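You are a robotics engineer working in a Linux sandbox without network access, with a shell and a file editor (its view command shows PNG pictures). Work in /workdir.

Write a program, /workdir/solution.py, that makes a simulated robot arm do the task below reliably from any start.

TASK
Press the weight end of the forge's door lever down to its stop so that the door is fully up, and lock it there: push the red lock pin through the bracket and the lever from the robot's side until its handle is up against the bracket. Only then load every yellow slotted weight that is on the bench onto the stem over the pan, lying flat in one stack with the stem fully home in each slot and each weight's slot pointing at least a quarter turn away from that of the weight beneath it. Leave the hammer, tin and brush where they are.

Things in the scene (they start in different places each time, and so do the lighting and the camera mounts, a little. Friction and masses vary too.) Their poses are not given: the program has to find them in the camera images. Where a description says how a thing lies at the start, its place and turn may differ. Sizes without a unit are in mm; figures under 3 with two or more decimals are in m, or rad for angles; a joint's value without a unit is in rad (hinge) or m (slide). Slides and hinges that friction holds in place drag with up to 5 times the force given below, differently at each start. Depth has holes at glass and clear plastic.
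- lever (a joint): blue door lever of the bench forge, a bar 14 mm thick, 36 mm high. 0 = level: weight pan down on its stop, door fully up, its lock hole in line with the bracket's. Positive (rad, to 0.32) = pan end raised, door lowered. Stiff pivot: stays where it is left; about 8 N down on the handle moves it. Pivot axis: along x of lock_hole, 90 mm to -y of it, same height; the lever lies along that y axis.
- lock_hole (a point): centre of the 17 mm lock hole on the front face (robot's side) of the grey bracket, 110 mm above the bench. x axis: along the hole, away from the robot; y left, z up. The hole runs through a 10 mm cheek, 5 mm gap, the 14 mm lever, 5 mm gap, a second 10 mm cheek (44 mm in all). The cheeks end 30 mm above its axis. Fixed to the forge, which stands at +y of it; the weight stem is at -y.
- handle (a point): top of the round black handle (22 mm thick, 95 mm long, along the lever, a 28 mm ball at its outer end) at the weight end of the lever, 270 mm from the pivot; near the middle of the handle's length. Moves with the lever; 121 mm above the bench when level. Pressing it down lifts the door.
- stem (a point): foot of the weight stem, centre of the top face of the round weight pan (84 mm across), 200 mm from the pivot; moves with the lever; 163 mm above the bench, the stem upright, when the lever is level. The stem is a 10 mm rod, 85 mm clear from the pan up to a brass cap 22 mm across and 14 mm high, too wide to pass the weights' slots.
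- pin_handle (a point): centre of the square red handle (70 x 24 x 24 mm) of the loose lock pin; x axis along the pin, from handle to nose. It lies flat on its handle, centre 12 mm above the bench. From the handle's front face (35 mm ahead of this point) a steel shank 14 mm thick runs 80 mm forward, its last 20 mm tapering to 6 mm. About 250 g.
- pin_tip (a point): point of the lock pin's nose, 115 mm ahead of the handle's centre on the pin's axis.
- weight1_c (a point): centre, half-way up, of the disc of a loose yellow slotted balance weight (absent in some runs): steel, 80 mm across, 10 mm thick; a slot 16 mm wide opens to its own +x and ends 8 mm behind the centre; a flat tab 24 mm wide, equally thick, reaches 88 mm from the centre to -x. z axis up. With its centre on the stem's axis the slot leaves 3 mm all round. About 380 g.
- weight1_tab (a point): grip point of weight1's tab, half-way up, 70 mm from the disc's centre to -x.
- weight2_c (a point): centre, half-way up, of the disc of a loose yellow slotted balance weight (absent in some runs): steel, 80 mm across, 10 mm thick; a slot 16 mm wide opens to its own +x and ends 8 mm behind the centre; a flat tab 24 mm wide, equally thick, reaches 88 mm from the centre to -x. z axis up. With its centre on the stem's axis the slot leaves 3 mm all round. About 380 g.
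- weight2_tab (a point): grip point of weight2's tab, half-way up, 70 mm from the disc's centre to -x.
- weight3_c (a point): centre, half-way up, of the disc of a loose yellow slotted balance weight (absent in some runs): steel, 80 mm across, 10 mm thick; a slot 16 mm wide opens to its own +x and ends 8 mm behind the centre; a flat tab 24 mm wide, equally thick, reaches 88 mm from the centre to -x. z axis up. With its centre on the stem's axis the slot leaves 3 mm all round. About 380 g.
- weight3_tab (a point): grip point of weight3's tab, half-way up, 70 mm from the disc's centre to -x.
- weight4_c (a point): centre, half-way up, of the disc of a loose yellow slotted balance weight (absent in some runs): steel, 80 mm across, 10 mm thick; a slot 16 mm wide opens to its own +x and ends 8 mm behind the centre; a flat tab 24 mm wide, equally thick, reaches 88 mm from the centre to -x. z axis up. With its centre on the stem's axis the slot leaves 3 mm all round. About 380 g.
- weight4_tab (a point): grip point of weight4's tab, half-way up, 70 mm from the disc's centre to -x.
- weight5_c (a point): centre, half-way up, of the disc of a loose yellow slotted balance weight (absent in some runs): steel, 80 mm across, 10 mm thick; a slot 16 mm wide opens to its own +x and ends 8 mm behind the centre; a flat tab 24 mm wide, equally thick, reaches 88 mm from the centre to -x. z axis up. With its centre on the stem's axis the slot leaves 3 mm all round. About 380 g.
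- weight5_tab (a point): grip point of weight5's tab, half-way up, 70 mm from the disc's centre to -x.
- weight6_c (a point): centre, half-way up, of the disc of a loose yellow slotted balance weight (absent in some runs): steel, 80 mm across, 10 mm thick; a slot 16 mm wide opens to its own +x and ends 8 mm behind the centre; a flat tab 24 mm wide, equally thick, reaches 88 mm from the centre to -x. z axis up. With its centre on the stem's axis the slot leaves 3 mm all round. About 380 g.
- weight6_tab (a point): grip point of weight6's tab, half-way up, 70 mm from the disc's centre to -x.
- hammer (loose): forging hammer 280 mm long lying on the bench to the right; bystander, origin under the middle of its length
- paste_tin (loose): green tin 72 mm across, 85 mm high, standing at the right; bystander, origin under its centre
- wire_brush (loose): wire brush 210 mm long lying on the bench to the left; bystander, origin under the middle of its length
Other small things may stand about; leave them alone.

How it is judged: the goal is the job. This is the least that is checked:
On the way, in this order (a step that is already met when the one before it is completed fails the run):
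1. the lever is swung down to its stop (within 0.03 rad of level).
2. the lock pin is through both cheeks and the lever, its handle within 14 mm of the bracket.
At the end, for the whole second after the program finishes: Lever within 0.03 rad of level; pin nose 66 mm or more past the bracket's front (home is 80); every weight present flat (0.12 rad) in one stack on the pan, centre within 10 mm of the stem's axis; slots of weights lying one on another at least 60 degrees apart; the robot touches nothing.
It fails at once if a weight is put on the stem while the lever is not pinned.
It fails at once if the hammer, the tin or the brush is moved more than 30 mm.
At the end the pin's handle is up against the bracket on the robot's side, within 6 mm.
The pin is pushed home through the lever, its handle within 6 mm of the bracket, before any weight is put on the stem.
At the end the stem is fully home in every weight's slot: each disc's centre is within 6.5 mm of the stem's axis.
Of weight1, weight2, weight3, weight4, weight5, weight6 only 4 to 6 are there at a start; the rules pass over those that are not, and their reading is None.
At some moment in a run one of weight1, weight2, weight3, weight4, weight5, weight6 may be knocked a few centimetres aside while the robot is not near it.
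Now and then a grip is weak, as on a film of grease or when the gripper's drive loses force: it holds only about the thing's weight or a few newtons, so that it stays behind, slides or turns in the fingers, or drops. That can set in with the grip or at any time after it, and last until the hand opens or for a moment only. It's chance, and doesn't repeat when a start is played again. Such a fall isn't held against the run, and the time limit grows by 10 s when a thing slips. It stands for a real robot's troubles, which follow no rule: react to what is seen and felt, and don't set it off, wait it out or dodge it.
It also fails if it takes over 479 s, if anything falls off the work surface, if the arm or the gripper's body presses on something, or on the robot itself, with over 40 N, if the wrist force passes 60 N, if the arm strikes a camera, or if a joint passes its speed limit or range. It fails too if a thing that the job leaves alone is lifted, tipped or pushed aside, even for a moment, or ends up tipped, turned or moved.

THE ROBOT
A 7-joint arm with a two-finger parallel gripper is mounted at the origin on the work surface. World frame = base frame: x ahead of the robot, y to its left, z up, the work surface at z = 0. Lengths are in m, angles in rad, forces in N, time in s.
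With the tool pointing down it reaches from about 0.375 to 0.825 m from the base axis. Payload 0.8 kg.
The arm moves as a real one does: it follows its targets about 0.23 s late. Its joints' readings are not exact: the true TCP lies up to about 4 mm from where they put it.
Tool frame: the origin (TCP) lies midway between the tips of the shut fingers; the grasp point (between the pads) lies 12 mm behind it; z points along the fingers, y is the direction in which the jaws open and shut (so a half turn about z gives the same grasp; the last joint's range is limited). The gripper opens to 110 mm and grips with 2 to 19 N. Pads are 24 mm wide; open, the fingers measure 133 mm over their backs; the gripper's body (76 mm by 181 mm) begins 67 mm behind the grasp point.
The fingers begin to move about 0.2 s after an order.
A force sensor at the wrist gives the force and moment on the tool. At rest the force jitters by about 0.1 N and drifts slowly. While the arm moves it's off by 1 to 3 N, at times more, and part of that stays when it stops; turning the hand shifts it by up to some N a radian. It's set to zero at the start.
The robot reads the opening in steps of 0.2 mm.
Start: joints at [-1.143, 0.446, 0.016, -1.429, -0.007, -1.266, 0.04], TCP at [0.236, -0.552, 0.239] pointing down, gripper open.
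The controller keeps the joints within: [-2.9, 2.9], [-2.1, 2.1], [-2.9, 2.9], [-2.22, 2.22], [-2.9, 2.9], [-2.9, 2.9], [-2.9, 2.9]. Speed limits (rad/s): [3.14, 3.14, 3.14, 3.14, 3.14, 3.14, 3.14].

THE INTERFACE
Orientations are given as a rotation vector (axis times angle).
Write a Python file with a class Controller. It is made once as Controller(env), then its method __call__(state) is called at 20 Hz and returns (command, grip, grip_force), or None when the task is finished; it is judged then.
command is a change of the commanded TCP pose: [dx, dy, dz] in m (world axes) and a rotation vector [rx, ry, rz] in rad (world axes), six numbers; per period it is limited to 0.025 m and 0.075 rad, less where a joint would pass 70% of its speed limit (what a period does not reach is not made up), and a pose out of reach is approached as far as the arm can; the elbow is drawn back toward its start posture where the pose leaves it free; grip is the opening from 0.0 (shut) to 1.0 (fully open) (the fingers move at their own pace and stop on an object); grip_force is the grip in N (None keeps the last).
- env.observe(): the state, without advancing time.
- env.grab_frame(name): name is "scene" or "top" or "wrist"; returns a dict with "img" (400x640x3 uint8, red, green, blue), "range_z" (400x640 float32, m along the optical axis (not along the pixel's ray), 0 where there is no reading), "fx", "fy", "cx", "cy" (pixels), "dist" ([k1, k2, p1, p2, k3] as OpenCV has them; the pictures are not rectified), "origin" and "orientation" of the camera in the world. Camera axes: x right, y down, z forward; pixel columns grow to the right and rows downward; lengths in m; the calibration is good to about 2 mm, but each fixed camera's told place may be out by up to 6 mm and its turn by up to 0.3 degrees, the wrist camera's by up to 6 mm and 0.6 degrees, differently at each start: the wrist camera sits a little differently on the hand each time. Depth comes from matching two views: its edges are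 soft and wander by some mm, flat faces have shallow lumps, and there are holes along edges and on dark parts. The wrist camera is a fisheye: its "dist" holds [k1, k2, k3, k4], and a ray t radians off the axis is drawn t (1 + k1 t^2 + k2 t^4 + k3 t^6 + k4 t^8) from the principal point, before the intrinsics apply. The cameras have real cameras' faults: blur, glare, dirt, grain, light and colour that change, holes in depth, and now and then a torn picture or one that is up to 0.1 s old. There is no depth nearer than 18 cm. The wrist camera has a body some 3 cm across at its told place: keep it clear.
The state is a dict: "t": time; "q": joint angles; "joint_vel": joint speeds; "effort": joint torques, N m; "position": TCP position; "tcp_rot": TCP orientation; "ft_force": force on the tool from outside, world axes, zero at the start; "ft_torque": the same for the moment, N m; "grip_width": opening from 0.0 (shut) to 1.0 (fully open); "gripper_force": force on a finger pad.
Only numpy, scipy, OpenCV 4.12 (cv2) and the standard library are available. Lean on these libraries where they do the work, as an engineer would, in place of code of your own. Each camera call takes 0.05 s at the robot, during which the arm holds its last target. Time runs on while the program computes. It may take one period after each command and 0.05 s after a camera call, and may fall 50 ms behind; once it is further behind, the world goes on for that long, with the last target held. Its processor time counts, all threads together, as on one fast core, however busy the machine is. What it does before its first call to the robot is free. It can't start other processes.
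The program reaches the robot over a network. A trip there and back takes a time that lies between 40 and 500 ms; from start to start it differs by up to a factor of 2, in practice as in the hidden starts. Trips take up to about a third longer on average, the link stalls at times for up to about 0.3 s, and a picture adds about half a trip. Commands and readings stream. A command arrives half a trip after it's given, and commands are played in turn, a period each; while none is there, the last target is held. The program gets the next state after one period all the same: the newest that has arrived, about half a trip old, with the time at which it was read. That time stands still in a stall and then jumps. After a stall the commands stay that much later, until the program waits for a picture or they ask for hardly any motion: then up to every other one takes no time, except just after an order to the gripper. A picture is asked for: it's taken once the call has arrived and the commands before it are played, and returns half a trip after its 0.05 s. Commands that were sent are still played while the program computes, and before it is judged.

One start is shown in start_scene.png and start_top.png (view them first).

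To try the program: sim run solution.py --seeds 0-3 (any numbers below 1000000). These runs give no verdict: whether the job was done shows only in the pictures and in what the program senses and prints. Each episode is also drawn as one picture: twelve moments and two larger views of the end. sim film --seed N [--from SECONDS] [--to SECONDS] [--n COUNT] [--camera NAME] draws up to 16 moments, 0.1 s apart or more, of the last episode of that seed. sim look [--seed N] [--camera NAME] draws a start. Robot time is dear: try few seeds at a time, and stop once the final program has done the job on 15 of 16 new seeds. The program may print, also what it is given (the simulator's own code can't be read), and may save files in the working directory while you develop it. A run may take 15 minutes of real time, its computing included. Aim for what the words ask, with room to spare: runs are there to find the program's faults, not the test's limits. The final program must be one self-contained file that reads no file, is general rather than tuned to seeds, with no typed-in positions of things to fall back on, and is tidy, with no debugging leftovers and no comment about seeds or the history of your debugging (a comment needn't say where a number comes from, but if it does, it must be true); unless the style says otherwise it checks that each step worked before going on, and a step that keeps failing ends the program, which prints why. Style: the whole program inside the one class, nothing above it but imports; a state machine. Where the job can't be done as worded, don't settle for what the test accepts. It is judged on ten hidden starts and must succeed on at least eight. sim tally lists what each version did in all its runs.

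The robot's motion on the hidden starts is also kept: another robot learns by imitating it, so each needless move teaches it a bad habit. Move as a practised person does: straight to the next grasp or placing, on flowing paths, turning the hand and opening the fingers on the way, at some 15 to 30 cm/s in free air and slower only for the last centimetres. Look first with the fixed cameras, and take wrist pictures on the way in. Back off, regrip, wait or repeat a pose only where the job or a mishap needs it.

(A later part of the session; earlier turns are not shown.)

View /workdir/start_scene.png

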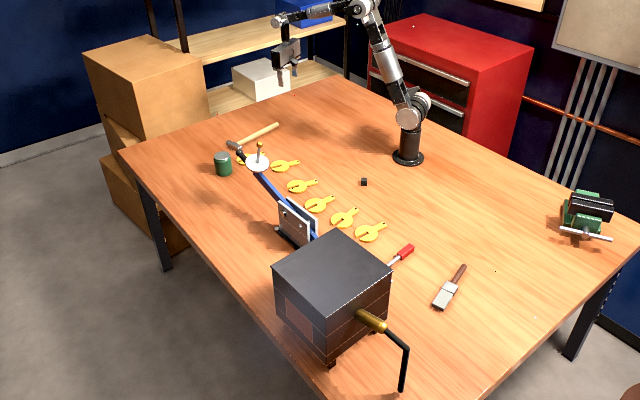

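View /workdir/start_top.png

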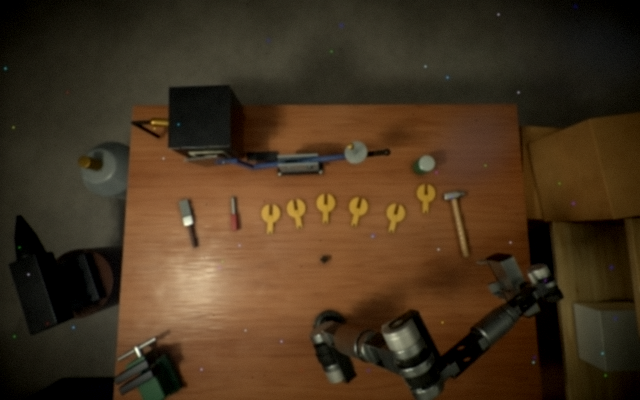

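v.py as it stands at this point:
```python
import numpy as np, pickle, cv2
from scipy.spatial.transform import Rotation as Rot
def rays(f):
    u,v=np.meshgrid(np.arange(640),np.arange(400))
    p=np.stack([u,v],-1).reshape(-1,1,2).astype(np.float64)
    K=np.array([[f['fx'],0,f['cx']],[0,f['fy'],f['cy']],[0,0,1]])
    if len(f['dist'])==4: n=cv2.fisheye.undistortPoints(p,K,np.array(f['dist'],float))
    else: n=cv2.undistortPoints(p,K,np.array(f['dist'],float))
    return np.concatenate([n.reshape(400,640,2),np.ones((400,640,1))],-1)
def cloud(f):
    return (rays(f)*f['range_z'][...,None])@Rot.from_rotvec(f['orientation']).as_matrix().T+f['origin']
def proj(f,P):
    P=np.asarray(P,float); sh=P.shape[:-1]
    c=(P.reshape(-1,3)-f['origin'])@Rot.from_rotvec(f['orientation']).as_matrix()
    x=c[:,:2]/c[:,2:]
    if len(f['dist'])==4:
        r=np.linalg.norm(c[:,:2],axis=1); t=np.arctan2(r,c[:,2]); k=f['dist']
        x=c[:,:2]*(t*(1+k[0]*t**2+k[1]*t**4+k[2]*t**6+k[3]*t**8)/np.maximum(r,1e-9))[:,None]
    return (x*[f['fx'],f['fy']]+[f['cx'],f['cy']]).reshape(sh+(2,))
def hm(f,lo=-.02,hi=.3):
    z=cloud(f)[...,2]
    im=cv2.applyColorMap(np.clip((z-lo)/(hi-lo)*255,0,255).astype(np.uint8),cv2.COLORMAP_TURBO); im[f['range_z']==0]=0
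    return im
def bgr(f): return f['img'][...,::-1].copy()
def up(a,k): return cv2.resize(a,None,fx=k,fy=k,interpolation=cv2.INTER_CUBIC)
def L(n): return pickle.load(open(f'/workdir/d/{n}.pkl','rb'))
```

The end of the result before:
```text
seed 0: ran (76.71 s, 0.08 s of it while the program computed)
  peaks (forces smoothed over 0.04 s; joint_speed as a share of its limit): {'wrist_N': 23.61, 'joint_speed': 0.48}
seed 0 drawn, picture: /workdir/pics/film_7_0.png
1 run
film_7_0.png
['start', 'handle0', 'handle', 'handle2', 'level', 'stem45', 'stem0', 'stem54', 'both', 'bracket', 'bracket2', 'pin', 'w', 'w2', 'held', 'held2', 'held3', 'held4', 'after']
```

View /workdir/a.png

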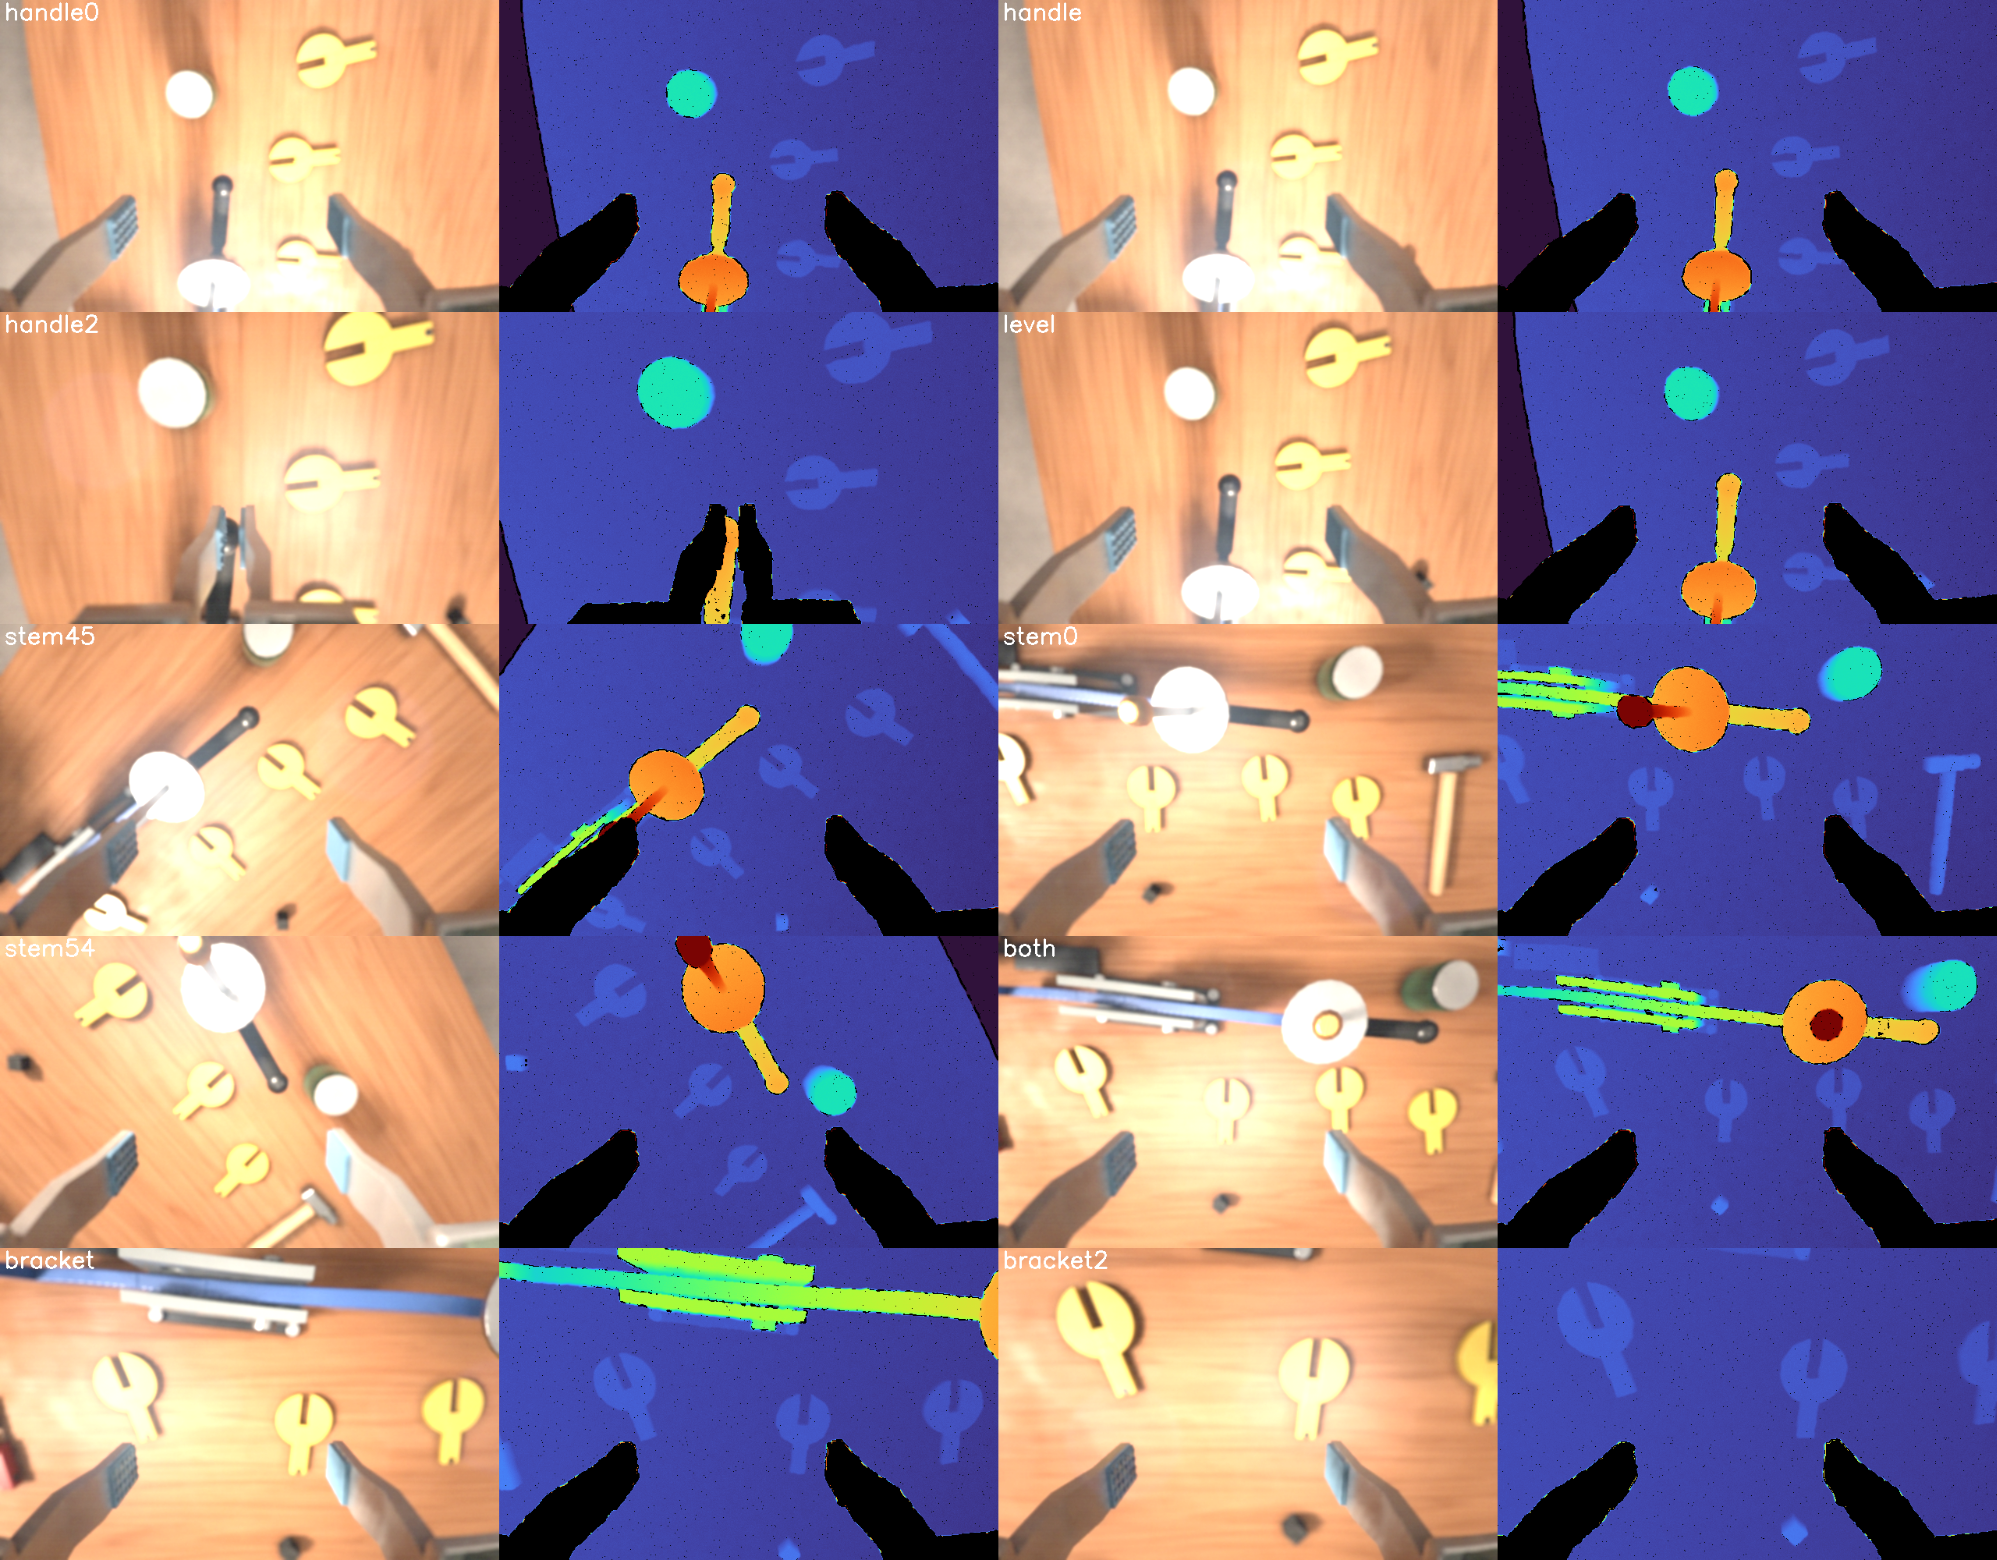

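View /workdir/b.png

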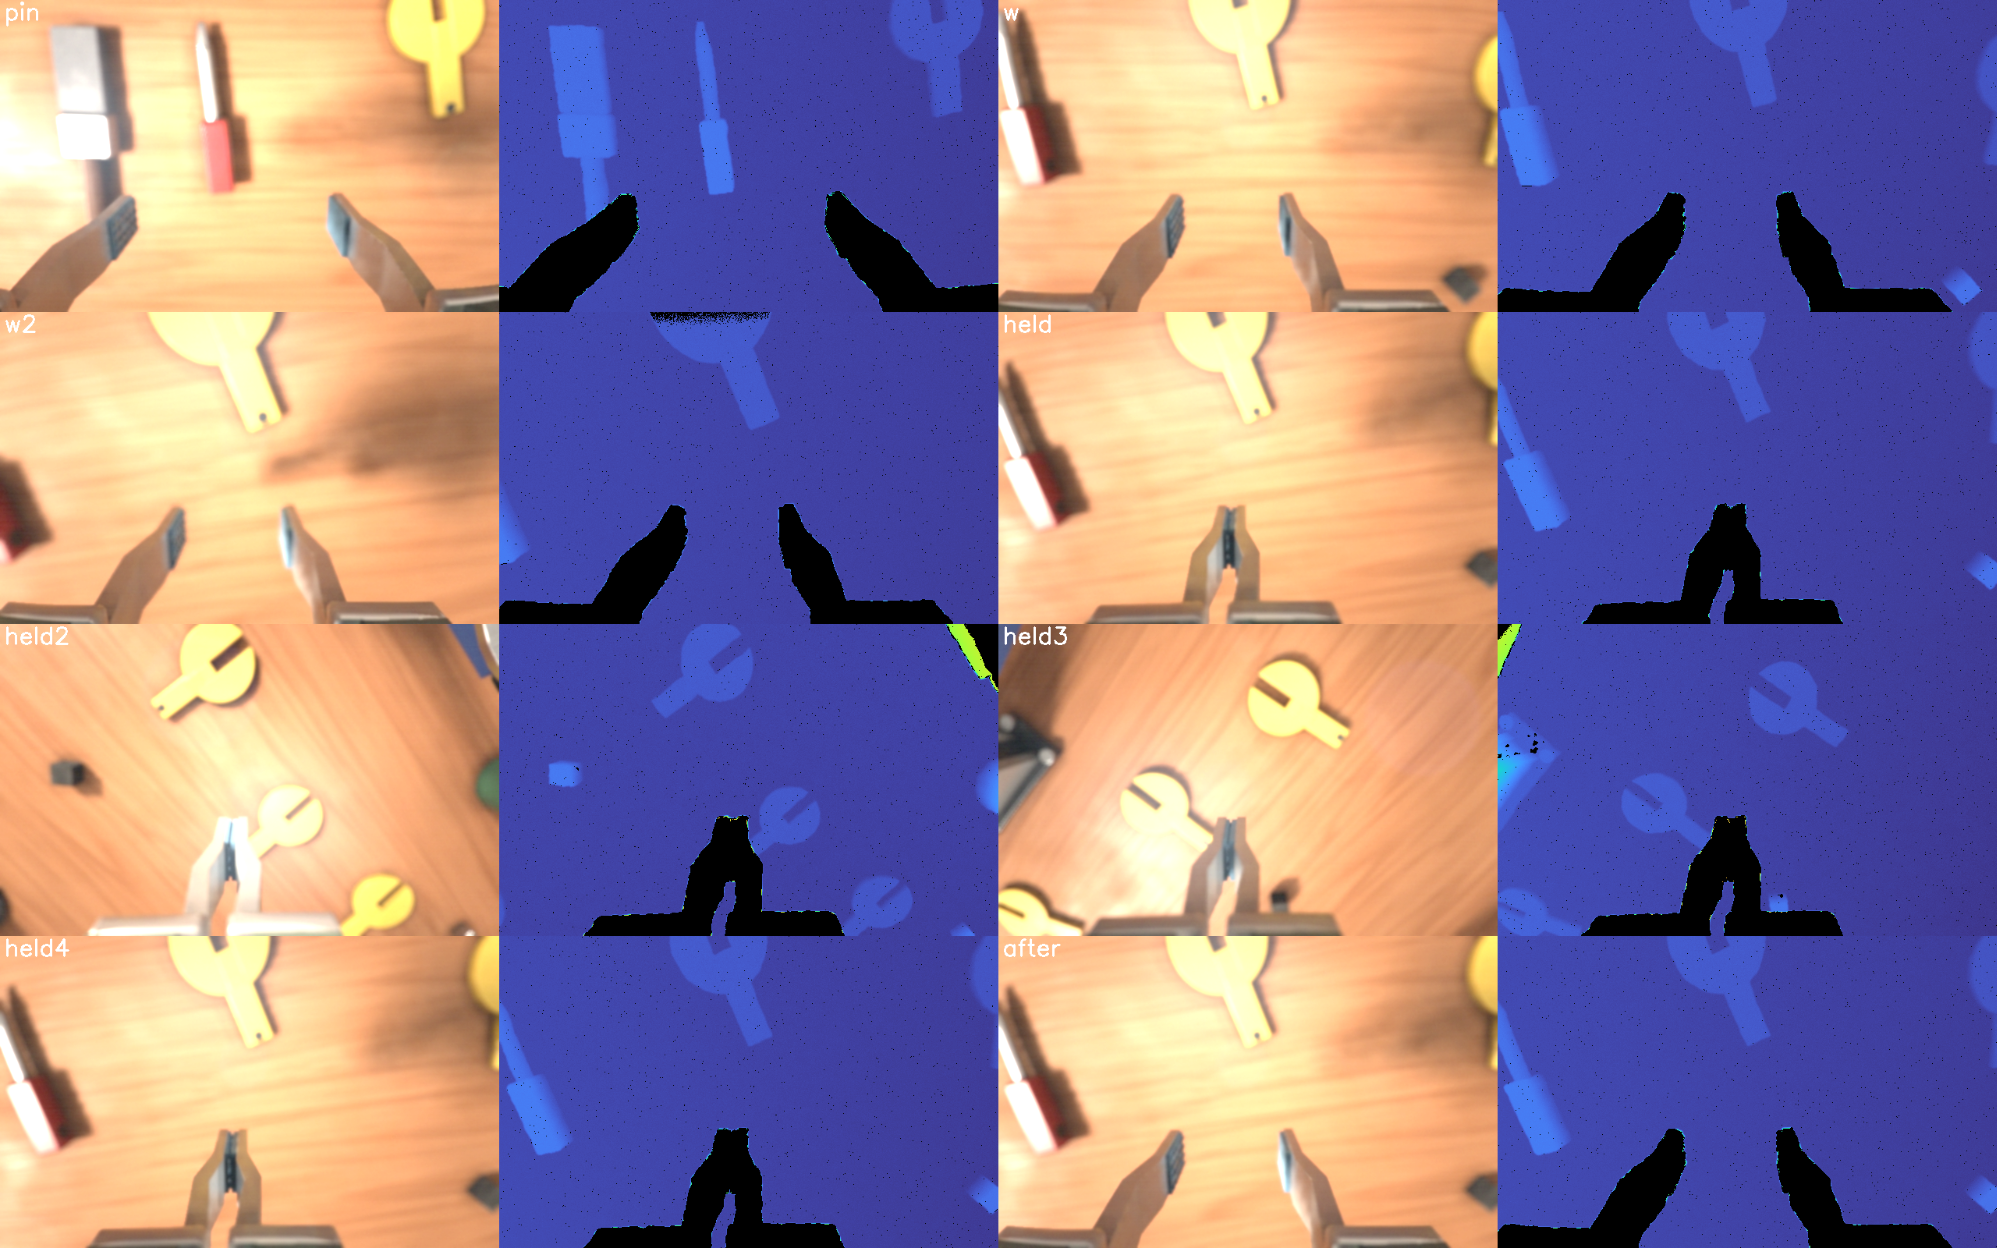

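```bash
cd /workdir; cat >> v.py <<'E'
np.set_printoptions(precision=4,suppress=True,linewidth=200)
def plot(series,fn,W=1800,H=230):
    ims=[]
    for name,t,Y in series:
        Y=np.asarray(Y,float).reshape(len(t),-1); t=np.asarray(t); im=np.full((H,W,3),255,np.uint8); lo,hi=Y.min(),Y.max()+1e-9
        fx=lambda t_:(60+(t_-t[0])/(t[-1]-t[0])*(W-70)); fy=lambda y:(H-15-(y-lo)/(hi-lo)*(H-30))
        for y in np.linspace(lo,hi,5): cv2.line(im,(60,int(fy(y))),(W,int(fy(y))),(220,)*3); cv2.putText(im,'%.3g'%y,(0,int(fy(y))),0,.45,(0,0,0))
        stp=max(1,int((t[-1]-t[0])/25))
        for x in np.arange(np.ceil(t[0]),t[-1],stp): cv2.line(im,(int(fx(x)),0),(int(fx(x)),H),(220,)*3); cv2.putText(im,'%d'%x,(int(fx(x)),H-2),0,.4,(0,0,0))
        for k in range(Y.shape[1]): cv2.polylines(im,[np.c_[fx(t),fy(Y[:,k])].astype(np.int32)],False,[(0,0,255),(0,160,0),(255,0,0),(0,0,0),(200,0,200),(0,200,200),(200,200,0)][k],1,cv2.LINE_AA)
        cv2.putText(im,name,(70,14),0,.55,(0,0,0)); ims.append(im)
    cv2.imwrite(fn,np.vstack(ims))
E
python3 -c "
from v import *
d=L('ex1'); l=d['log']; A=lambda k:np.array([x[k] for x in l]); t=A('t')
plot([('pos',t,A('position')),('err',t,np.clip(A('position')-A('cp'),-.006,.006)),('F',t,A('ft_force')),('M',t,A('ft_torque')),('grip',t,np.c_[A('grip'),A('grip_width'),A('gripper_force')/19]),('q',t,A('q'))],'a.png')
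for f in d['fr']:
  s=f['st']; R=Rot.from_rotvec(s['tcp_rot']); i=np.searchsorted(t,s['t']-.2)-1
  P=cloud(f).reshape(-1,3); m=(abs(P[:,2])<.012)
  for _ in range(4):
    B=np.c_[P[:,:2]-s['position'][:2],np.ones(len(P))]; w=np.linalg.lstsq(B[m],P[m,2],rcond=None)[0]; m=abs(B@w-P[:,2])<.002
  print(f['tag'],round(s['t'],2),s['position'],(s['position']-l[i]['cp'])*1e3,(R*Rot.from_rotvec(l[i]['cr']).inv()).as_rotvec()*1e3,R.inv().apply(f['origin']-s['position']),R.inv().apply([w[0],w[1],0])[:2]*1e3,w[2]*1e3)
for x in l:
  if x['tag']=='down' : print(round(x['t'],2),x['cp'][2].round(4),x['position'],x['ft_force'])
" | awk 'NR<20 || NR%3==0'
```

View /workdir/a.png

View /workdir/pics/film_7_0.png

```text
start 0.55 [ 0.2357 -0.5514  0.238 ] [-0.2057 -0.1892 -1.0763] [-0.3394 -0.143   0.2721] [ 0.0711  0.0114 -0.1511] [  3.7953 -11.4134] 2.032325797201792
handle0 5.1 [ 0.6196 -0.2707  0.3594] [-0.4227 -0.7243 -0.5791] [-1.5649  0.0992  0.6199] [ 0.0742  0.0153 -0.1498] [ -4.1905 -14.2729] 1.6842787851524041
handle 6.78 [ 0.6202 -0.2702  0.3595] [ 0.1251 -0.3659  0.5817] [-1.556   0.0772  0.0262] [ 0.0703  0.0109 -0.1512] [ -4.2344 -14.2291] 1.5899318427246447
handle2 9.38 [ 0.6251 -0.2554  0.2295] [ 0.0744 -0.3764  1.044 ] [-1.5789  0.13   -0.8471] [ 0.0712  0.0114 -0.1515] [ -4.1048 -14.1626] 2.065432678740578
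level 23.59 [ 0.6251 -0.2554  0.3296] [ 0.2317 -0.8015 -0.6014] [-1.5676  0.0659 -4.3246] [ 0.0711  0.0115 -0.1513] [ -4.2464 -14.2285] 1.7291644154280519
stem45 26.39 [ 0.5991 -0.1799  0.3595] [-0.8117 -0.0404 -0.5494] [-1.3561  0.1762 -3.8761] [ 0.0715  0.0111 -0.1514] [  0.4363 -13.9838] 1.588077807336648
stem0 29.27 [ 0.579  -0.16    0.3592] [-1.0958  0.1377 -0.7982] [-0.1849  0.0576 -3.2422] [ 0.0715  0.0117 -0.1514] [  4.4708 -10.1895] 1.600424577818884
stem54 32.32 [ 0.6001 -0.2004  0.3595] [ 0.154  -1.0889 -0.4638] [ 1.0299 -1.0707  3.4772] [ 0.0707  0.0116 -0.1513] [ 3.9946 -3.1046] 1.58444876997092
both 35.43 [ 0.5801 -0.0204  0.3596] [ 0.1552 -0.9741  0.1365] [-0.1447 -1.6053 -0.3582] [ 0.0712  0.0116 -0.1513] [  3.9487 -11.6025] 1.6452746623726404
bracket 38.2 [0.5597 0.0996 0.2491] [ 0.8594 -0.4142 -0.1244] [-0.4527 -0.6695 -0.3314] [ 0.0713  0.0114 -0.1516] [  2.8696 -12.4918] 1.9612105144143723
bracket2 40.48 [0.48   0.0996 0.1996] [ 0.0761 -0.7804 -0.3079] [-0.1412 -1.6817 -0.789 ] [ 0.0714  0.0114 -0.1512] [  2.7636 -12.4536] 2.0001310819131866
pin 44.58 [0.4301 0.4296 0.1195] [ 0.1106  0.4724 -0.4524] [-0.2268 -1.6021 -0.2403] [ 0.0711  0.0114 -0.1513] [ -0.7019 -13.8692] 2.2805978436332737
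w 47.52 [0.4202 0.2642 0.1195] [ 0.0327 -0.817   1.6067] [-0.131  -1.5333  4.2863] [ 0.0715  0.0119 -0.1512] [  1.0807 -13.3804] 2.1563807469487277
w2 49.51 [0.4251 0.2657 0.0596] [ 0.0514 -0.3369  1.684 ] [-0.3003 -1.6588 -0.2226] [ 0.0711  0.0114 -0.1515] [  0.6292 -13.4016] 2.243028942781312
held 58.24 [0.4251 0.2654 0.1195] [ 0.0252  0.1541 -0.6981] [-0.8478 -1.5565 -2.5711] [ 0.071   0.0114 -0.1509] [  0.1887 -13.8709] 2.1660939969510347
held2 61.71 [ 0.45   -0.1005  0.1995] [ 0.0497 -0.4971 -0.4869] [ 1.8505 -1.2399  1.0521] [ 0.07    0.0118 -0.1514] [ 4.2447 -3.2241] 1.9943483536233484
held3 67.31 [ 0.45   -0.1004  0.1995] [ 0.0988 -1.1691 -0.2989] [-1.3068 -0.8071 -1.6227] [ 0.0711  0.0114 -0.1513] [ -0.091  -14.3405] 1.9817640261666105
held4 70.77 [0.4251 0.2657 0.1195] [ 0.0986 -0.3171  0.7182] [-0.3509 -1.7112  0.1249] [ 0.0711  0.0115 -0.1513] [ -0.1835 -13.7431] 2.1167114302703416
after 75.08 [0.4251 0.2656 0.1196] [ 0.058  -0.3699 -0.4272] [-0.3735 -1.5655  0.01  ] [ 0.0711  0.0115 -0.151 ] [  0.0464 -13.7877] 2.1459542275902557
49.52 0.0525 [0.4251 0.2656 0.0596] [-1.8802 -0.2125  0.2503]
49.66 0.0272 [0.425  0.2657 0.0596] [-1.7129 -0.1938  0.0766]
49.86 0.012 [0.425  0.2656 0.0596] [-1.8037 -0.1413  0.1396]
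49.92 0.012 [0.425  0.2657 0.0596] [-1.6741 -0.0901  0.3261]
50.16 0.012 [0.4251 0.2657 0.0595] [-1.8954 -0.1149  0.2379]
50.33 0.012 [0.4259 0.2658 0.0515] [-1.7551 -0.1662  0.3936]
50.41 0.012 [0.4259 0.2652 0.041 ] [-1.3234 -0.6031 -0.1356]
50.62 0.0118 [0.4243 0.2648 0.0165] [-2.4702  0.217  -0.3651]
50.73 0.0112 [0.4248 0.2652 0.0131] [-1.7512 -0.3828  0.1199]
50.9 0.0106 [0.4253 0.2656 0.0122] [-1.9918 -0.4985 -0.1915]
51.03 0.01 [0.4253 0.2656 0.0119] [-1.9034 -0.4409  0.058 ]
51.23 0.0094 [0.4252 0.2656 0.0117] [-1.8527 -0.4901 -0.0897]
51.3 0.0088 [0.4252 0.2656 0.0116] [-1.9027 -0.4075  0.0005]
51.45 0.0082 [0.4251 0.2657 0.0112] [-1.8772 -0.2565 -0.1842]
51.67 0.0076 [0.425  0.2657 0.0103] [-1.724  -0.3874 -0.0677]
51.81 0.007 [0.425  0.2657 0.0098] [-1.4392 -0.5684 -0.0932]
51.97 0.0064 [0.425  0.2657 0.0092] [-1.8666 -0.4693 -0.355 ]
52.12 0.0058 [0.4252 0.2655 0.0086] [-2.0589 -0.7158 -0.5344]
52.24 0.0052 [0.4251 0.2655 0.0081] [-1.9672 -0.6253 -0.6456]
52.42 0.0046 [0.4251 0.2655 0.0074] [-2.0441 -0.8612 -0.5273]
52.55 0.004 [0.4251 0.2655 0.007 ] [-1.7521 -0.7641 -0.3845]
52.71 0.0034 [0.4251 0.2656 0.0064] [-1.5478 -0.6443 -0.5647]
52.82 0.0028 [0.425  0.2658 0.0059] [-1.436  -0.6732 -0.4334]
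52.96 0.0022 [0.425  0.2658 0.0054] [-1.6226 -0.6489 -0.1114]
53.1 0.0016 [0.425  0.2658 0.0048] [-1.8653 -0.2785  0.0284]
53.33 0.001 [0.425  0.2658 0.0039] [-1.5501 -0.3494  0.1182]
53.43 0.0004 [0.425  0.2657 0.0034] [-1.7831 -0.1579  0.2588]
53.62 -0.0002 [0.4251 0.2655 0.0027] [-1.6427 -0.3074 -0.0431]
53.75 -0.0008 [0.4251 0.2655 0.0022] [-1.9788 -0.5877 -0.0849]
53.92 -0.0014 [0.4251 0.2656 0.0016] [-1.9377 -0.6221 -0.1343]
54.03 -0.0011 [0.4252 0.2656 0.0015] [-3.253  -1.2939  3.8584]
54.15 0.0005 [0.4252 0.2655 0.0015] [-4.5751 -2.0657  8.5733]
54.37 0.0014 [0.4252 0.2656 0.0014] [-6.4875 -3.3703 14.1989]
```

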